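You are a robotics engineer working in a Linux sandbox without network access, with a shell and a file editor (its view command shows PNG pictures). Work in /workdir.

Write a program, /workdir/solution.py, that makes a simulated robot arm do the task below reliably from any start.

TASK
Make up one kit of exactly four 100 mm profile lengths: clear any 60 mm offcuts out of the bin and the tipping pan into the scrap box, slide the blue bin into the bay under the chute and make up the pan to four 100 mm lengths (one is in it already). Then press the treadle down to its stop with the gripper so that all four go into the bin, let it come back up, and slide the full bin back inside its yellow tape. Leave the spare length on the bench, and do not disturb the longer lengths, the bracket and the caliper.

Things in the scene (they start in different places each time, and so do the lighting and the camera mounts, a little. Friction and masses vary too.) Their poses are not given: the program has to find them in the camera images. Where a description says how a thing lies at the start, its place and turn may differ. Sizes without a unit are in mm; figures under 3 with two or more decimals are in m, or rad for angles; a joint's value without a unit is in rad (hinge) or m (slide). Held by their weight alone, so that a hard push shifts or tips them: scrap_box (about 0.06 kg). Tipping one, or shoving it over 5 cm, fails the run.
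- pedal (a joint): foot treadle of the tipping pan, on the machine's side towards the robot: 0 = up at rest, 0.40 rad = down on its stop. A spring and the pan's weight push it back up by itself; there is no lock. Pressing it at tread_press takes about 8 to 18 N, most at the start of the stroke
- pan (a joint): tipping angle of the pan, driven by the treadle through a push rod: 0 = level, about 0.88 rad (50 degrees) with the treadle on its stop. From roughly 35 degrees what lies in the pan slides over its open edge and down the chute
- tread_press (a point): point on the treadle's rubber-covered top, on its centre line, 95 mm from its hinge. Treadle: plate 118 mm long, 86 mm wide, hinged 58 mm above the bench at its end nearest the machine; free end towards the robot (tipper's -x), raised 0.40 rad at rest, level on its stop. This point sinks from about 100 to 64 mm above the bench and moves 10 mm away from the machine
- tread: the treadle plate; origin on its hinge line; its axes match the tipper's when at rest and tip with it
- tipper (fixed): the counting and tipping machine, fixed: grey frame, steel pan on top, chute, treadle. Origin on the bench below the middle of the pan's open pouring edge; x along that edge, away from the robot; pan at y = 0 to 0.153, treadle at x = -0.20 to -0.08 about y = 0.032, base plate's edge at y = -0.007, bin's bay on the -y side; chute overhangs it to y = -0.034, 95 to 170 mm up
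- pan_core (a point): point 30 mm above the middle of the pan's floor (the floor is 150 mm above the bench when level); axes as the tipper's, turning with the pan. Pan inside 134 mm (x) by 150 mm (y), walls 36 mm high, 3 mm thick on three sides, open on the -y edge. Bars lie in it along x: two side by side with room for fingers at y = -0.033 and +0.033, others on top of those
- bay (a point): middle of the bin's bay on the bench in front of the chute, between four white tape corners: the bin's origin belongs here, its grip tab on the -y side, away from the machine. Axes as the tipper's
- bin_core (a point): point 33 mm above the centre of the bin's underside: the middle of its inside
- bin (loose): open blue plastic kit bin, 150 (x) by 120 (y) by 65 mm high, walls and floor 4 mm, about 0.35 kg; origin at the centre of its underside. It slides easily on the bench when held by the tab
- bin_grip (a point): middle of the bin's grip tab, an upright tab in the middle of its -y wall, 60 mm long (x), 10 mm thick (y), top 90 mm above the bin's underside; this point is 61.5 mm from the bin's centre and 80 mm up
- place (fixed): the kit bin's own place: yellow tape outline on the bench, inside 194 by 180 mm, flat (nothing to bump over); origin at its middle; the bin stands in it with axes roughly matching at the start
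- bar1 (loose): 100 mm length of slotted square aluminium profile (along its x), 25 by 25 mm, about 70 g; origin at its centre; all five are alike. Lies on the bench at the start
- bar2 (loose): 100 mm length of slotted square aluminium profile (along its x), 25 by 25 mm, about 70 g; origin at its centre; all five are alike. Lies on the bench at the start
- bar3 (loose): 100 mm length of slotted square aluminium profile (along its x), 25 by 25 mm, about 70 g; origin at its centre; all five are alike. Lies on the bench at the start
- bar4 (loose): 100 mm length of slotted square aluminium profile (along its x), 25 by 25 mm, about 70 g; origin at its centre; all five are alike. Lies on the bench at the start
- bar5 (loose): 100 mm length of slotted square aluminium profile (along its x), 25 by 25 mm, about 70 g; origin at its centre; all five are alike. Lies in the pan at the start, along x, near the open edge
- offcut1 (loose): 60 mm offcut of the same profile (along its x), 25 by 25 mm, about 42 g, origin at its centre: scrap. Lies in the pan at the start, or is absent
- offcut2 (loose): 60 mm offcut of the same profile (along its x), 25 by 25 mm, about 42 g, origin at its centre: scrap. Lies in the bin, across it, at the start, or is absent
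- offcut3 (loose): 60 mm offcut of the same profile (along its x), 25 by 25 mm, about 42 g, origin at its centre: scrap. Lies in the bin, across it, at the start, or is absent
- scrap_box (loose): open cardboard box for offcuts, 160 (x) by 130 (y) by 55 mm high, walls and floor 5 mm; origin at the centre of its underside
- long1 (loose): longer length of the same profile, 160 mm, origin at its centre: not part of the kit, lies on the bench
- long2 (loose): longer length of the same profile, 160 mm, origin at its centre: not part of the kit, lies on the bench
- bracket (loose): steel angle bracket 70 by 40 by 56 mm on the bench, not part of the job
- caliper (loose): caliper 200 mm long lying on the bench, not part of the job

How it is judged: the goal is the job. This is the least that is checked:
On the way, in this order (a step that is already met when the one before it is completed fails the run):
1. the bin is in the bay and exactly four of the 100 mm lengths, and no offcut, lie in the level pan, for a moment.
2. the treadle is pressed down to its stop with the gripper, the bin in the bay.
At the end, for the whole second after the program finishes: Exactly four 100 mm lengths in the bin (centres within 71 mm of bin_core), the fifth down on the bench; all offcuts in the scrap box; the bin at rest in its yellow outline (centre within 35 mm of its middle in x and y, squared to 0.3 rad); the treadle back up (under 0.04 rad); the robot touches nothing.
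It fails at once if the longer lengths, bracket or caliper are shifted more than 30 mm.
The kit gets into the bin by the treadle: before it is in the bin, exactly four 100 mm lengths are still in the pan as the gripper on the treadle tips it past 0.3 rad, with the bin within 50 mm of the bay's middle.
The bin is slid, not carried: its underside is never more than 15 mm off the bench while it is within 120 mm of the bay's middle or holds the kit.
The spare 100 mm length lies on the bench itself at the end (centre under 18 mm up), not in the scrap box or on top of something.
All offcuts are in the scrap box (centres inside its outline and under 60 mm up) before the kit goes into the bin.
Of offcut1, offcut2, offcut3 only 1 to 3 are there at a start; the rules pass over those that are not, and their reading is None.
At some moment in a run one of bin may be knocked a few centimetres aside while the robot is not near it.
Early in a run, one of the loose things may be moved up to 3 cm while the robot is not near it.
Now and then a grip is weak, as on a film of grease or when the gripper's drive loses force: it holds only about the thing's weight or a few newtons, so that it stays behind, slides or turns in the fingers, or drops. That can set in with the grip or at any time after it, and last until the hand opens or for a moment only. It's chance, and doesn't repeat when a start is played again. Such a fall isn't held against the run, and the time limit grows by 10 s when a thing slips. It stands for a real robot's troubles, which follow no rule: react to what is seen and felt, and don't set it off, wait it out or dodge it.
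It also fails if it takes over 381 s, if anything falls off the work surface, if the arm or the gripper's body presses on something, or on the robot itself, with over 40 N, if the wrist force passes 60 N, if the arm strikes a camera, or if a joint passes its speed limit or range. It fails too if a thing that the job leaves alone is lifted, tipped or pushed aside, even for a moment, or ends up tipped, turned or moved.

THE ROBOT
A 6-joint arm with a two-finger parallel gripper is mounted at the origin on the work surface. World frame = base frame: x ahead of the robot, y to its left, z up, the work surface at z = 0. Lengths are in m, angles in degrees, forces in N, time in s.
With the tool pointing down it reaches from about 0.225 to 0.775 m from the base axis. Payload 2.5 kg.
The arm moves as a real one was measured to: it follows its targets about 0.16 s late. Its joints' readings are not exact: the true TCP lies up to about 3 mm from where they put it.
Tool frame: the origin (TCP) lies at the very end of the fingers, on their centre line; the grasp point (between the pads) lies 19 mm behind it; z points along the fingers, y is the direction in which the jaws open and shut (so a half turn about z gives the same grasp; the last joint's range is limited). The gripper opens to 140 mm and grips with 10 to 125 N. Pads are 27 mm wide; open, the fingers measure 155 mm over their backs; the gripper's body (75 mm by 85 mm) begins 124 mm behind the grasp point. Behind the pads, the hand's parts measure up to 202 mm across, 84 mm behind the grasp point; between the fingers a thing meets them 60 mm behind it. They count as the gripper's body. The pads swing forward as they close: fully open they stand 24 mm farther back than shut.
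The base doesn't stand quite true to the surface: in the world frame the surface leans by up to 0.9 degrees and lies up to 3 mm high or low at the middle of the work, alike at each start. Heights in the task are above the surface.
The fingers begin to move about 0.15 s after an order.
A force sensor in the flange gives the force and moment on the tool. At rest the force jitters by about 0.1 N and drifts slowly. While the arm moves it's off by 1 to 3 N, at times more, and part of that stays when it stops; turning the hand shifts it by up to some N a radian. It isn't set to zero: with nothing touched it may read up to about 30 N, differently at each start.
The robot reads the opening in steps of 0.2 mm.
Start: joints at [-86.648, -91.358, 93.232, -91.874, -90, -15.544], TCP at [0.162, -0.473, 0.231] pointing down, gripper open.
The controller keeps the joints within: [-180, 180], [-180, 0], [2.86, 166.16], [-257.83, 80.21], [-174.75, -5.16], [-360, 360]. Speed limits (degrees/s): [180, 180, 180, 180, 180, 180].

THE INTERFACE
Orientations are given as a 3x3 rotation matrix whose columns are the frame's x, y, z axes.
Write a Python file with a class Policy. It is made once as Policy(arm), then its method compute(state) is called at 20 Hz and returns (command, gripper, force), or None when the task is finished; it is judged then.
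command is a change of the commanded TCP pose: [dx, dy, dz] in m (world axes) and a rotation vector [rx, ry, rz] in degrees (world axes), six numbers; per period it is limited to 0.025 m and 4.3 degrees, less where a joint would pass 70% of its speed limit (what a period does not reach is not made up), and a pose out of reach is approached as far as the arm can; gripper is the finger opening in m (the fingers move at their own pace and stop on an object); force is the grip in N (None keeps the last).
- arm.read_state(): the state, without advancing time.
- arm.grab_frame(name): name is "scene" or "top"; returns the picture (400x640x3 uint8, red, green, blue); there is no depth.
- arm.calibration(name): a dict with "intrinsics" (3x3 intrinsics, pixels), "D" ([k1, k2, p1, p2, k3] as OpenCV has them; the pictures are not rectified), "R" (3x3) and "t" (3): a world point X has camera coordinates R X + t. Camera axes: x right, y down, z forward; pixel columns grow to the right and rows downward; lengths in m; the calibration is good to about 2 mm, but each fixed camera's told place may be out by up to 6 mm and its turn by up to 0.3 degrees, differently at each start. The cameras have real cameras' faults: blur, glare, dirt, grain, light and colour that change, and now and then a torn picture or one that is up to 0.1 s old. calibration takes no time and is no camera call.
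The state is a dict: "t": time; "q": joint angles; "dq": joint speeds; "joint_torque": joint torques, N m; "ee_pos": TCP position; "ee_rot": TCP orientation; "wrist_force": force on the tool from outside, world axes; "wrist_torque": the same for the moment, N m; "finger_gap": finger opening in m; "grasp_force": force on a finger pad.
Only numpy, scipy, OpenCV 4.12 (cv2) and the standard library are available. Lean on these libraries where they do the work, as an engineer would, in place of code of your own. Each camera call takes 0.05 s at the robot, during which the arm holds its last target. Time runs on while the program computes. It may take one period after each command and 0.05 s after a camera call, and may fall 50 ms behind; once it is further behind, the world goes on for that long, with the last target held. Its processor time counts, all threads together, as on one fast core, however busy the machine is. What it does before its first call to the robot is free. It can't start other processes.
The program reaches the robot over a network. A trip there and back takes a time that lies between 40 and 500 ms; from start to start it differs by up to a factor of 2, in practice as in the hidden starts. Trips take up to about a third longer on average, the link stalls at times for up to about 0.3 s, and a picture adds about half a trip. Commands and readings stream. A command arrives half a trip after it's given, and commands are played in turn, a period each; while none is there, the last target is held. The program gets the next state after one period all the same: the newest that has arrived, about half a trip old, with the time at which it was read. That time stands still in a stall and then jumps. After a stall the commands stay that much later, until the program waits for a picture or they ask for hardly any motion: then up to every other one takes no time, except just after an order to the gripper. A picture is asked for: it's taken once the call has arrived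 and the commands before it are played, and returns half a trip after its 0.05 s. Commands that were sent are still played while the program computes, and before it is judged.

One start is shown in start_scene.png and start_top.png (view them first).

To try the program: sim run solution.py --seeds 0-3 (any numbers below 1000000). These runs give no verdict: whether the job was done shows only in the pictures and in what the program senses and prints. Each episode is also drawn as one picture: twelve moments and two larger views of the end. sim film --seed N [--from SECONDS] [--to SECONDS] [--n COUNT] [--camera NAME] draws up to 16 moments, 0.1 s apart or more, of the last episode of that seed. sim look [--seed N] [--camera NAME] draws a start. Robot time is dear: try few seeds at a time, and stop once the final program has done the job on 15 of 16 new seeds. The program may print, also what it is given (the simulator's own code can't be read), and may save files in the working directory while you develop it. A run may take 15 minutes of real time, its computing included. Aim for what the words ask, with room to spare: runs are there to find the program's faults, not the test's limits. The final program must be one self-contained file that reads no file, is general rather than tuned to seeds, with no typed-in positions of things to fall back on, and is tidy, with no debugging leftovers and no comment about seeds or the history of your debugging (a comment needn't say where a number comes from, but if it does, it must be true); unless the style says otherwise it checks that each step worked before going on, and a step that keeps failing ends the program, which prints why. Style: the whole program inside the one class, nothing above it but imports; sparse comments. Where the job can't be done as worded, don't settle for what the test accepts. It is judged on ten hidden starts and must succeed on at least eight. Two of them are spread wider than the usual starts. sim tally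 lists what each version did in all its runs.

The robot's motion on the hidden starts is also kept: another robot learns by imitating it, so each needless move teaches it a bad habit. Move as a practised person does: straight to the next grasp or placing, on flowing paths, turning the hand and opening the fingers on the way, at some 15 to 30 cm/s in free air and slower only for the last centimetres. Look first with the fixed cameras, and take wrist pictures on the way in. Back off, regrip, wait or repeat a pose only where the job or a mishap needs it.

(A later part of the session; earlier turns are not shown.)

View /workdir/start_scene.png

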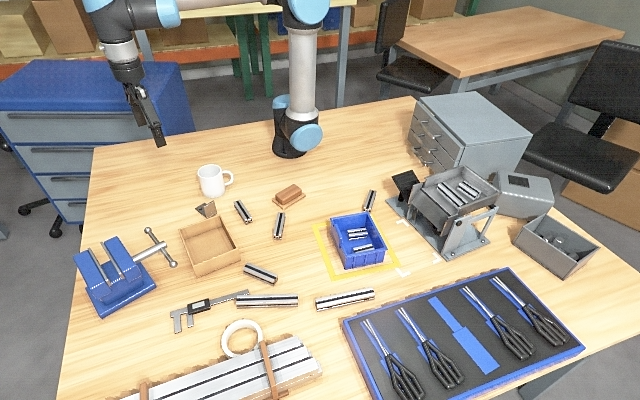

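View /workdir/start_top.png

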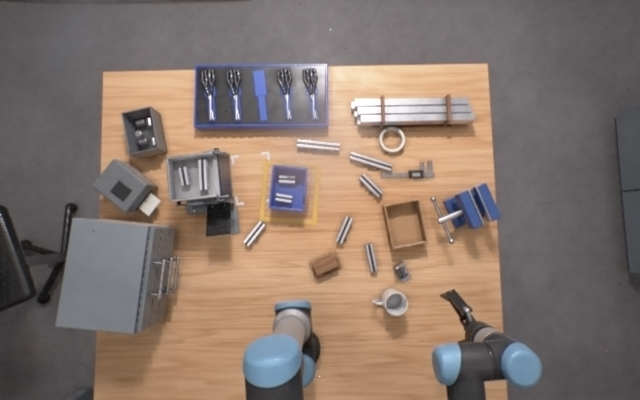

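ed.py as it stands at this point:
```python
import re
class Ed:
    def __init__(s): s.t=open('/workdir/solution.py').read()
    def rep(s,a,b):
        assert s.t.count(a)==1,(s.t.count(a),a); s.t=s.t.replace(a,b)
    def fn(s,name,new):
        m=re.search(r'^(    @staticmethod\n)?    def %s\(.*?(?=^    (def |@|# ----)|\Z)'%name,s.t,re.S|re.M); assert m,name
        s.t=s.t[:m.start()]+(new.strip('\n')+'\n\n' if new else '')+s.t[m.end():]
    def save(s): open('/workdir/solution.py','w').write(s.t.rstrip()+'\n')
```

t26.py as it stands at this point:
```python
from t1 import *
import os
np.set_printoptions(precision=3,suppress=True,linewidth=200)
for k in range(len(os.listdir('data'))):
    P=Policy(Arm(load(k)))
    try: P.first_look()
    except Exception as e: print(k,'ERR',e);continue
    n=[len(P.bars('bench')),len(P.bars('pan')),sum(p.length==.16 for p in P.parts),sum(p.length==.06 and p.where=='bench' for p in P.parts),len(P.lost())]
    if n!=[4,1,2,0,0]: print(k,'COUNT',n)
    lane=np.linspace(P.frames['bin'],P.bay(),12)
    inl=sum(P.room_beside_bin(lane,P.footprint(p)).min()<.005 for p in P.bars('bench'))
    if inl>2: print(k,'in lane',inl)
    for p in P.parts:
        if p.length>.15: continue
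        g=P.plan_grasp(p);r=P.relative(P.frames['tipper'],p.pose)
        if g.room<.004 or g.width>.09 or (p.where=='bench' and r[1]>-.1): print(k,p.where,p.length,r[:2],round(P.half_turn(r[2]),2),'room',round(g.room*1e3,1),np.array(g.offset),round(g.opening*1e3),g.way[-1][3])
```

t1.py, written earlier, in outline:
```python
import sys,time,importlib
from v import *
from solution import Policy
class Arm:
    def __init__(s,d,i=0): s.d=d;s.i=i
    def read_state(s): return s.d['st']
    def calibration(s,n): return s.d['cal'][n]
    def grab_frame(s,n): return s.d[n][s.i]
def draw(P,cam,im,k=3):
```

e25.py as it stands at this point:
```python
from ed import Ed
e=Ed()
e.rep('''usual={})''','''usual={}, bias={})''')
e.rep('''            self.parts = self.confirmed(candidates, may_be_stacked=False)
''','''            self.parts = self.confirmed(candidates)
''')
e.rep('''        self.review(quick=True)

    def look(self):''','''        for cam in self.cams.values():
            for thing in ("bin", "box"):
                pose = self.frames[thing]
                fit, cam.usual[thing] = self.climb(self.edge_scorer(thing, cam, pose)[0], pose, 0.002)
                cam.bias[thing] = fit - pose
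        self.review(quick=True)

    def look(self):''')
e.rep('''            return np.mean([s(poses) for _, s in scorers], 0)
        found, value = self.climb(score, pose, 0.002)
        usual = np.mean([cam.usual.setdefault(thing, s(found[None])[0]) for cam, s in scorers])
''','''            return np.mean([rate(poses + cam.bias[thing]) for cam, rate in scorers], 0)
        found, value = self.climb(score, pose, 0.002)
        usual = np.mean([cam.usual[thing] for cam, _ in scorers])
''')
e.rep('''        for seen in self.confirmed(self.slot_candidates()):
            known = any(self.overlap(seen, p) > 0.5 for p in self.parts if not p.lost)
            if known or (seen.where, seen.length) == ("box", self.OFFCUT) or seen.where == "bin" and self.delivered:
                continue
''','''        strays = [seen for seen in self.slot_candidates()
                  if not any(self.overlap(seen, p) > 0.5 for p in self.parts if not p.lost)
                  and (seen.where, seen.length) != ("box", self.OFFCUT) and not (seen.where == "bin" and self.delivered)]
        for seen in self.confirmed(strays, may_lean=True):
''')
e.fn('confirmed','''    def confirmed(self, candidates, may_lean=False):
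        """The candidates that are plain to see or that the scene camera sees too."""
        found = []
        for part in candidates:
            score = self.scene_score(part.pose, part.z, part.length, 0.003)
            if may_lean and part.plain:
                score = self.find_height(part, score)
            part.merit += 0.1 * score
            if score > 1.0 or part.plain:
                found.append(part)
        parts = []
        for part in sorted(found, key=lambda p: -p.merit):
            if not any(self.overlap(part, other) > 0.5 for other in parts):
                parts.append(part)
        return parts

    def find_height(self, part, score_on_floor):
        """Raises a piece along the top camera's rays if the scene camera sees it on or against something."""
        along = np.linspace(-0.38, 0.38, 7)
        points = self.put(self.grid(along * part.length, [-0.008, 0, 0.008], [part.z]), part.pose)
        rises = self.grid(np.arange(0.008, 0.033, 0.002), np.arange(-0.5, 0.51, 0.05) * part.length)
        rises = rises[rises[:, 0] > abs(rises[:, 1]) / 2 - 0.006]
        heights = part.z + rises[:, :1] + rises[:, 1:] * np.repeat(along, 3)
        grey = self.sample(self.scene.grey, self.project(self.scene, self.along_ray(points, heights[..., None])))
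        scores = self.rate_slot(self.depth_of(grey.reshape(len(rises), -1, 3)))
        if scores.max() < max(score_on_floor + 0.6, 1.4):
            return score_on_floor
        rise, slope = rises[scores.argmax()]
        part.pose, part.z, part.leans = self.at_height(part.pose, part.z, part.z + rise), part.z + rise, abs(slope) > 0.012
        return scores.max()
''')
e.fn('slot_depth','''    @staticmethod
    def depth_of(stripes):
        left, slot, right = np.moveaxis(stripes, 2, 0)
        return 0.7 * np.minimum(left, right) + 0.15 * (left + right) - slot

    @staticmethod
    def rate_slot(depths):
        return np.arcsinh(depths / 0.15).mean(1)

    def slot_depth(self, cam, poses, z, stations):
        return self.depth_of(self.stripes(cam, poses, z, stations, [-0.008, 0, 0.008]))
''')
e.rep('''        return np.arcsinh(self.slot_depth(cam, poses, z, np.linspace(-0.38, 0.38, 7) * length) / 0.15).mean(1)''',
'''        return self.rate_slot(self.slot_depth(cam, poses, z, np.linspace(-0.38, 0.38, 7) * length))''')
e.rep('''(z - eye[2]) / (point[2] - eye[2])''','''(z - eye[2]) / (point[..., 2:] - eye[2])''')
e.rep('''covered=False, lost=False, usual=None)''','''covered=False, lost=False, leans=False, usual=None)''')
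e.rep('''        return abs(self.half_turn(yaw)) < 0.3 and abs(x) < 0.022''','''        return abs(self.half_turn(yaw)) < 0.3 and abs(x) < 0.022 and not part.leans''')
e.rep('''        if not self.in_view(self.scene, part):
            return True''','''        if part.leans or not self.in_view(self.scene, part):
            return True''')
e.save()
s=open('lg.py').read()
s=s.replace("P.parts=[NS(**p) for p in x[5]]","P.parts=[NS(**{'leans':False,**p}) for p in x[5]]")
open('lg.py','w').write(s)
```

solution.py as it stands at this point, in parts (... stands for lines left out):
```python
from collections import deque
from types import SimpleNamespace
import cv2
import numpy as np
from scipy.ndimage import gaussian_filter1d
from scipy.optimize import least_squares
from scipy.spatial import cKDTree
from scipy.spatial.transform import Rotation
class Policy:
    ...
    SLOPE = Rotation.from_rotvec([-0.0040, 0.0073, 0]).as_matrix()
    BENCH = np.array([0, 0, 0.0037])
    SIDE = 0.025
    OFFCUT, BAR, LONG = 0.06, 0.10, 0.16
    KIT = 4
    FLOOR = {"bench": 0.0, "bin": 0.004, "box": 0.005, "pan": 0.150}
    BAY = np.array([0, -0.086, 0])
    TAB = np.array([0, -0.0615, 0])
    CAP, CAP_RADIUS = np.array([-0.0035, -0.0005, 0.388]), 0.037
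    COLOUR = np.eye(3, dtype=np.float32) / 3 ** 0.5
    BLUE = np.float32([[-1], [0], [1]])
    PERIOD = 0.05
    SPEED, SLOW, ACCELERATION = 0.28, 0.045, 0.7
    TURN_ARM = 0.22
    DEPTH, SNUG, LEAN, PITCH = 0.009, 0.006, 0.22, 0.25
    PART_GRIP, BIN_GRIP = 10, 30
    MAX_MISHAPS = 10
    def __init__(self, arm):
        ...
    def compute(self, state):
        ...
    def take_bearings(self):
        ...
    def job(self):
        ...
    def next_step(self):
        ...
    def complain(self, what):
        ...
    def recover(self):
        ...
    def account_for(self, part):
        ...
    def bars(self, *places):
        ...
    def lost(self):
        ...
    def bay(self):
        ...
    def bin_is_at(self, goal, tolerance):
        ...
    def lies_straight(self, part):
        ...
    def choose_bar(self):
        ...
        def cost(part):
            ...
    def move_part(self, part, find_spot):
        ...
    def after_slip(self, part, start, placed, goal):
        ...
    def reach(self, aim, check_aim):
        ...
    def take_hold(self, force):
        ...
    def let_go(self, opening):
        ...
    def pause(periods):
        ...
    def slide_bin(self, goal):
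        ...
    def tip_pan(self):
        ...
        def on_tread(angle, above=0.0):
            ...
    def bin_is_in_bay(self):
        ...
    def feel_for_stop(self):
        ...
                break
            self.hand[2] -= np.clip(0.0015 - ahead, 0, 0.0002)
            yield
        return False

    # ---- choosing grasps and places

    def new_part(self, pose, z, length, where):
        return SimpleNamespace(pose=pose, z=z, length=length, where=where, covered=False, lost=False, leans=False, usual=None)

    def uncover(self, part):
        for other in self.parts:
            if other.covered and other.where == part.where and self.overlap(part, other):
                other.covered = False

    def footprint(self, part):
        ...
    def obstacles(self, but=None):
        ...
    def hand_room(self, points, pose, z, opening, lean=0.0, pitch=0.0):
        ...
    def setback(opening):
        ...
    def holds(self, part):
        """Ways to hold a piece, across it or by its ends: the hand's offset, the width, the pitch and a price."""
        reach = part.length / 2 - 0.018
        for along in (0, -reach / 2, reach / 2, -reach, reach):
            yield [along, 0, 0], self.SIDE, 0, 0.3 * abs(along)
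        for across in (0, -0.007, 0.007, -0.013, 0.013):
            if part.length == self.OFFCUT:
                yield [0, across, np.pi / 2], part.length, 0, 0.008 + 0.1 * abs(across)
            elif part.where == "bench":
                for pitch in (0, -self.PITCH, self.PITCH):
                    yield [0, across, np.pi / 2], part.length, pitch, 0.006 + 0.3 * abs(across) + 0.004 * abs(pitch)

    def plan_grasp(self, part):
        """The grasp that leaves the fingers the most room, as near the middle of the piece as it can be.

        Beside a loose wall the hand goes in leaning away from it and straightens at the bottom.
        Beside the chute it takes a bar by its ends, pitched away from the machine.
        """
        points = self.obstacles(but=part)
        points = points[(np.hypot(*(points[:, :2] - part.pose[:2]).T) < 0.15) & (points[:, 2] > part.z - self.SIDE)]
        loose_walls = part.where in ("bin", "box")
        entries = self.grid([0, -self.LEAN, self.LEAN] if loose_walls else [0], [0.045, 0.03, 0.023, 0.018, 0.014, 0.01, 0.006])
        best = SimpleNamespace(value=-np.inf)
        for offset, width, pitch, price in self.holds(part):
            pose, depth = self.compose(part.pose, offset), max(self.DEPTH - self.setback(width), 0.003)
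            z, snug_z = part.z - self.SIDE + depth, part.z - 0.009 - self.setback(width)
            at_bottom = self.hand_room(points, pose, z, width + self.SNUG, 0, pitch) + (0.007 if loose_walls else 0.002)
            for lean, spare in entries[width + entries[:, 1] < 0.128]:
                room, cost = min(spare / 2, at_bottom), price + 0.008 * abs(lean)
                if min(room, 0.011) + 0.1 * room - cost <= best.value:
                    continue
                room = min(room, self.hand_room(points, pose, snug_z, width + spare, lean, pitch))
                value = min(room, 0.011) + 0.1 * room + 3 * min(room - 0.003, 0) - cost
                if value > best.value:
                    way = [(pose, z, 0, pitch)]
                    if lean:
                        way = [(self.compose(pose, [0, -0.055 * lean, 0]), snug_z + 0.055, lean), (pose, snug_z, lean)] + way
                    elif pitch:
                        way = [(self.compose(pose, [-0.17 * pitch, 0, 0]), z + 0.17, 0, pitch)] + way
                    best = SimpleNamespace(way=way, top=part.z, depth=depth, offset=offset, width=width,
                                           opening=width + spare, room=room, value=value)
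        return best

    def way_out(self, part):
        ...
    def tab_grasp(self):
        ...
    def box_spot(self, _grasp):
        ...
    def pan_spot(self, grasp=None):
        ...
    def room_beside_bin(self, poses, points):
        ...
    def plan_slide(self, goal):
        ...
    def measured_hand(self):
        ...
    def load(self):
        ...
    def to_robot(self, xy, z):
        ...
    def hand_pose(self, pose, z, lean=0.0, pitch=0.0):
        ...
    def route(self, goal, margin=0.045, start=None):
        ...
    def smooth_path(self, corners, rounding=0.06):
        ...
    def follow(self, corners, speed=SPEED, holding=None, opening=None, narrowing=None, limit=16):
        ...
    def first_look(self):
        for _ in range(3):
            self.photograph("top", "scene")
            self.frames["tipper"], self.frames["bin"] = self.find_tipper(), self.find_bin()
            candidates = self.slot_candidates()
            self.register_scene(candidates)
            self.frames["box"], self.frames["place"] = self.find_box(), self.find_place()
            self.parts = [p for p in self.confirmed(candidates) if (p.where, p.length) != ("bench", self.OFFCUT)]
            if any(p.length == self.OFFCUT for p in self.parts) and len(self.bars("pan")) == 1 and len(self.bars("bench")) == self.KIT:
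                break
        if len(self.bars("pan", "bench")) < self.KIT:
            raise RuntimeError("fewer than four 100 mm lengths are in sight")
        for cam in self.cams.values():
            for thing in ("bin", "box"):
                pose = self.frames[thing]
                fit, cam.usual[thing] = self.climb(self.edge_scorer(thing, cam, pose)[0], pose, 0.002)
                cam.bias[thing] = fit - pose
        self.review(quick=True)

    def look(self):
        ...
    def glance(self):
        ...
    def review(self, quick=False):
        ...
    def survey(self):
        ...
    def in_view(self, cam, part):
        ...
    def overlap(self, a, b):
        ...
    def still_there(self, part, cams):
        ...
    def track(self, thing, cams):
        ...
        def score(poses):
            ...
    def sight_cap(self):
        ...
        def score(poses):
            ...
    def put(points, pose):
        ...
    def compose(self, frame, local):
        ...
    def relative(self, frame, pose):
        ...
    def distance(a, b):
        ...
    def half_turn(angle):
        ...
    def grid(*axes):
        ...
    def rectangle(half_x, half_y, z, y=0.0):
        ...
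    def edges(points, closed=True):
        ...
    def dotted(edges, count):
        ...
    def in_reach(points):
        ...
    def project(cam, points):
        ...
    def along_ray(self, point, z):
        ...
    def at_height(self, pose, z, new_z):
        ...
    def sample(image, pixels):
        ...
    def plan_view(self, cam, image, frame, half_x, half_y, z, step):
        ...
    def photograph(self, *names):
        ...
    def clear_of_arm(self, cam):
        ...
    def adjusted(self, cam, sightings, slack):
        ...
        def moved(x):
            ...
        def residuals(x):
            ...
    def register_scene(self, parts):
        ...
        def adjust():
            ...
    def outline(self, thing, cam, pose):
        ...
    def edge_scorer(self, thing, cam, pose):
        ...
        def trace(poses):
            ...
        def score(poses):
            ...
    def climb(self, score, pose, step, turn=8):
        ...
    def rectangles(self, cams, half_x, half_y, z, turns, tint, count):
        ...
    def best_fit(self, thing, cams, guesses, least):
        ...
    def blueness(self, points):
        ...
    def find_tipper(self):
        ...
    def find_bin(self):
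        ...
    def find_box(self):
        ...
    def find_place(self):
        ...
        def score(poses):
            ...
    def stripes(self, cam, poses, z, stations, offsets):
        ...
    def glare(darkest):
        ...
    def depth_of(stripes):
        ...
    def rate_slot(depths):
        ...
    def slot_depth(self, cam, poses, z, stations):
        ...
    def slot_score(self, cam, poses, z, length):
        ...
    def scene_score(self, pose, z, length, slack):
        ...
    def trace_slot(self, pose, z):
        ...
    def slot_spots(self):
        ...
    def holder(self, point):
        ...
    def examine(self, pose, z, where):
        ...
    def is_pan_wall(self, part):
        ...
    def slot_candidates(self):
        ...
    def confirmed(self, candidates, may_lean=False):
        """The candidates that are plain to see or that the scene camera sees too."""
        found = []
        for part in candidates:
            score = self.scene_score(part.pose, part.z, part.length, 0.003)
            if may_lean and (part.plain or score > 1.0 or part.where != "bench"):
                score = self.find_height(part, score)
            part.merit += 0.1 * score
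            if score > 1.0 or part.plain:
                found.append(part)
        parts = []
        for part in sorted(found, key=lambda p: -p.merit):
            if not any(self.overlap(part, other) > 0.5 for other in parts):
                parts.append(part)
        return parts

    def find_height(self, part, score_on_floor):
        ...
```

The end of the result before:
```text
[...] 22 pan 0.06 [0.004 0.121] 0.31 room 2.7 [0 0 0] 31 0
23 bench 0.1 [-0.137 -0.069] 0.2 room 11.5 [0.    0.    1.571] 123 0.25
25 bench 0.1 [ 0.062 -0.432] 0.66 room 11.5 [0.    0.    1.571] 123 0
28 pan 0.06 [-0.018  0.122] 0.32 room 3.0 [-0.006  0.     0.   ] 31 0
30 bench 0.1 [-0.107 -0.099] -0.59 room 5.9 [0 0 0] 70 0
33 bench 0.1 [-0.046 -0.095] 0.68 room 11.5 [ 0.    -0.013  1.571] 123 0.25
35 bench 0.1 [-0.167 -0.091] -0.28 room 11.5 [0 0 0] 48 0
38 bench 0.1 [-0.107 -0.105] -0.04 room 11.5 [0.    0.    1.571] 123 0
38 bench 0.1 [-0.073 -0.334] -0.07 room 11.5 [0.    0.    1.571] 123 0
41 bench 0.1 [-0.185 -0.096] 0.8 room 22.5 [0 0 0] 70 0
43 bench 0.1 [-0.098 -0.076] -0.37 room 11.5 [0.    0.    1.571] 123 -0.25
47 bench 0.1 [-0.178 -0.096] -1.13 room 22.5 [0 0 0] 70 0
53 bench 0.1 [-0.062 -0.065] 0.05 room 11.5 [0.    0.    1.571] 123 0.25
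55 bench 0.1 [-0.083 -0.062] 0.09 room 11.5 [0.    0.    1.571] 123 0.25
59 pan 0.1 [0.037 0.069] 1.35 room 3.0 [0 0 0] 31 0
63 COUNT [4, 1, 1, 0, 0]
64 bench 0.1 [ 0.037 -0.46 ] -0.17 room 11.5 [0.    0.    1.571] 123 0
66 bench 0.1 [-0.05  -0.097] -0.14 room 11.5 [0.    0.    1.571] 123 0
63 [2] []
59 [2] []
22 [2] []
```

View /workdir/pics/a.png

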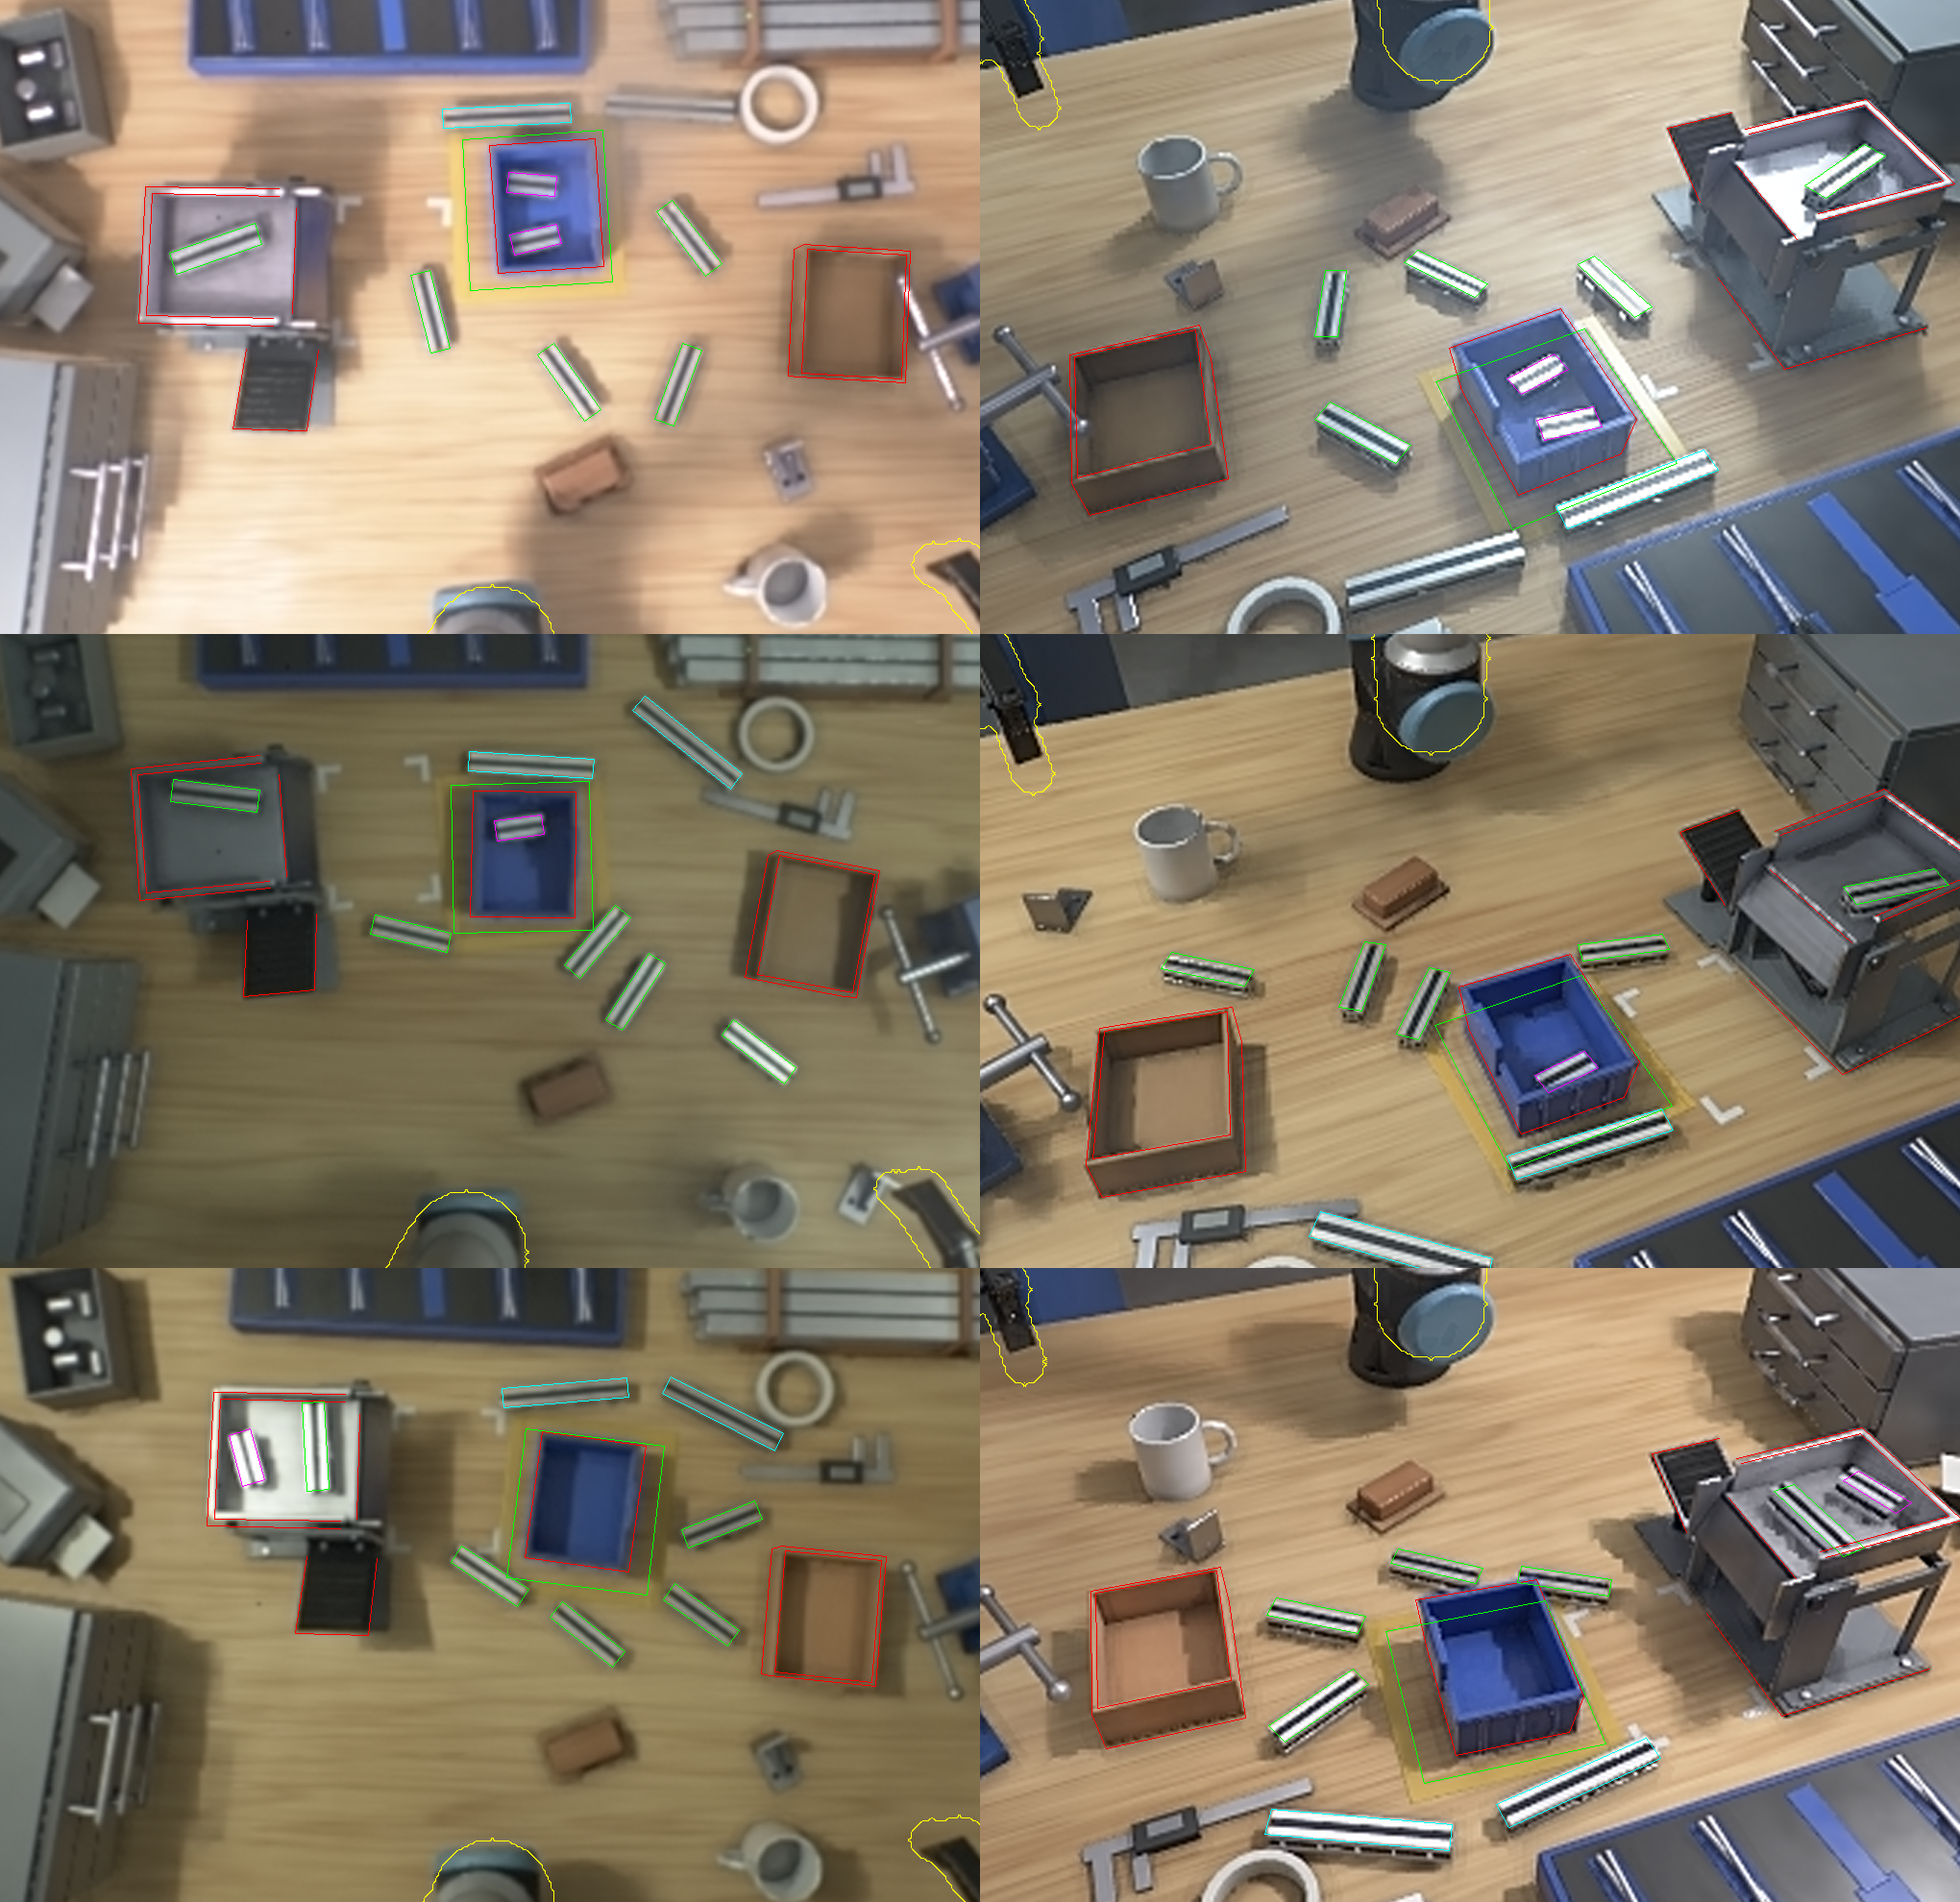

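```bash
cd /workdir && cat > e28.py <<'EOF'
from ed import Ed
e=Ed()
e.rep('''self.SIDE, 0, 0.3 * abs(along)''','''self.SIDE, 0, 0.2 * abs(along)''')
e.rep('''pitch, 0.006 + 0.3 * abs(across)''','''pitch, 0.009 + 0.2 * abs(across)''')
e.rep('''3 * min(room - 0.003, 0) - cost''','''3 * min(room - 0.0055, 0) - cost''')
e.rep('''[0.045, 0.03, 0.023, 0.018, 0.014, 0.01, 0.006]''','''[0.045, 0.03, 0.023, 0.018, 0.014, 0.011, 0.008, 0.006]''')
e.save()
EOF
python3 e28.py; export OPENBLAS_NUM_THREADS=1; sed -i 's/if g.room<.004 or g.width>.09 or.*-.1): print/if g.room<.0055 or g.width>.03 or abs(g.offset[0])>.01: print/' t26.py; python3 t26.py; cat > t27.py <<'EOF'
from t1 import *
np.set_printoptions(precision=2,suppress=True,linewidth=200)
P=Policy(Arm(load(63)));P.first_look()
for s in P.slot_spots()[:60]:
    if s[0]>.74 and -.3<s[1]<-.1:
        p,l,c=P.trace_slot(s,.025);print(s,p,l,c);print(P.slot_depth(P.top,p[None],.025,np.arange(-.1,.101,.01))[0],P.stripes(P.top,p[None],.025,[-.02,0,.02],[-.017,-.008,0,.008,.017])[0].mean(0))
EOF
python3 t27.py
```

```text
15 bench 0.1 [-0.082 -0.081] 0.59 room 15.0 [-0.032  0.     0.   ] 55 0
18 bench 0.1 [-0.008 -0.059] 0.21 room 11.5 [0.    0.    1.571] 123 0.25
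22 pan 0.06 [0.004 0.121] 0.31 room 9.0 [ 0.    -0.013  1.571] 78 0
23 bench 0.1 [-0.137 -0.069] 0.2 room 11.5 [0.    0.    1.571] 123 0.25
27 bench 0.1 [-0.067 -0.501] 0.12 room 21.9 [-0.016  0.     0.   ] 70 0
28 pan 0.06 [-0.018  0.122] 0.32 room 4.0 [-0.012  0.     0.   ] 33 0
33 bench 0.1 [-0.046 -0.095] 0.68 room 6.8 [-0.032  0.     0.   ] 70 0
36 pan 0.06 [-0.016  0.119] -0.15 room 5.3 [0.012 0.    0.   ] 36 0
38 bench 0.1 [-0.107 -0.105] -0.04 room 11.5 [0.    0.    1.571] 123 0
38 bench 0.1 [-0.073 -0.334] -0.07 room 12.2 [0.032 0.    0.   ] 55 0
43 bench 0.1 [-0.098 -0.076] -0.37 room 11.5 [0.    0.    1.571] 123 -0.25
53 bench 0.1 [-0.062 -0.065] 0.05 room 11.5 [0.    0.    1.571] 123 0.25
55 bench 0.1 [-0.083 -0.062] 0.09 room 11.5 [0.    0.    1.571] 123 0.25
59 pan 0.1 [0.037 0.069] 1.35 room 6.7 [-0.032  0.     0.   ] 39 0
63 COUNT [4, 1, 1, 0, 0]
64 bench 0.1 [ 0.037 -0.46 ] -0.17 room 6.4 [-0.016  0.     0.   ] 39 0
66 bench 0.1 [-0.05  -0.097] -0.14 room 9.0 [-0.032  0.     0.   ] 43 0
[ 0.76 -0.28  1.57] [ 0.76 -0.27  1.53] 0.05600000000000005 0.3509533405303955
[-0.07 -0.08 -0.11 -0.15 -0.06  0.02 -0.08  0.09  0.41  0.42  0.35  0.29  0.22  0.14  0.1   0.08  0.05  0.03  0.03  0.01 -0.02] [4.99 5.22 4.9  5.25 5.09]
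```

```bash
cd /workdir && cat > e29.py <<'EOF'
from ed import Ed
e=Ed()
e.rep('''            self.parts = [p for p in self.confirmed(candidates) if (p.where, p.length) != ("bench", self.OFFCUT)]
            if any(p.length == self.OFFCUT for p in self.parts) and len(self.bars("pan")) == 1 and len(self.bars("bench")) == self.KIT:
                break
''','''            self.parts = self.confirmed(candidates)
            offcuts = [p for p in self.parts if p.length == self.OFFCUT]
            for doubtful in self.bars("bench")[self.KIT:] + [p for p in offcuts if p.where == "bench"]:
                doubtful.covered = True
            if any(not p.covered for p in offcuts) and len(self.bars("pan")) == 1 and len(self.bars("bench")) == self.KIT:
                break
''')
e.rep('''    def new_part(self, pose, z, length, where):
''','''    def new_part(self, pose, z, length, where):
        """A piece with its top at height z. One that is covered, or cannot be made out, is neither checked nor picked."""
''')
e.rep('''"""The candidates that are plain to see or that the scene camera sees too."""''','''"""The candidates that are plain to see or that the scene camera sees too, clearest first."""''')
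e.save()
EOF
python3 e29.py; for s in 43 44 45 46 47 54 55 56 57 58 59; do sim look --seed $s --camera top; done; ls -t pics | head -3
```

```text
picture: /workdir/pics/look_2.png
picture: /workdir/pics/look_3.png
picture: /workdir/pics/look_4.png
picture: /workdir/pics/look_5.png
picture: /workdir/pics/look_6.png
picture: /workdir/pics/look_7.png
picture: /workdir/pics/look_8.png
picture: /workdir/pics/look_9.png
picture: /workdir/pics/look_10.png
picture: /workdir/pics/look_11.png
picture: /workdir/pics/look_12.png
look_12.png
look_11.png
look_10.png
```

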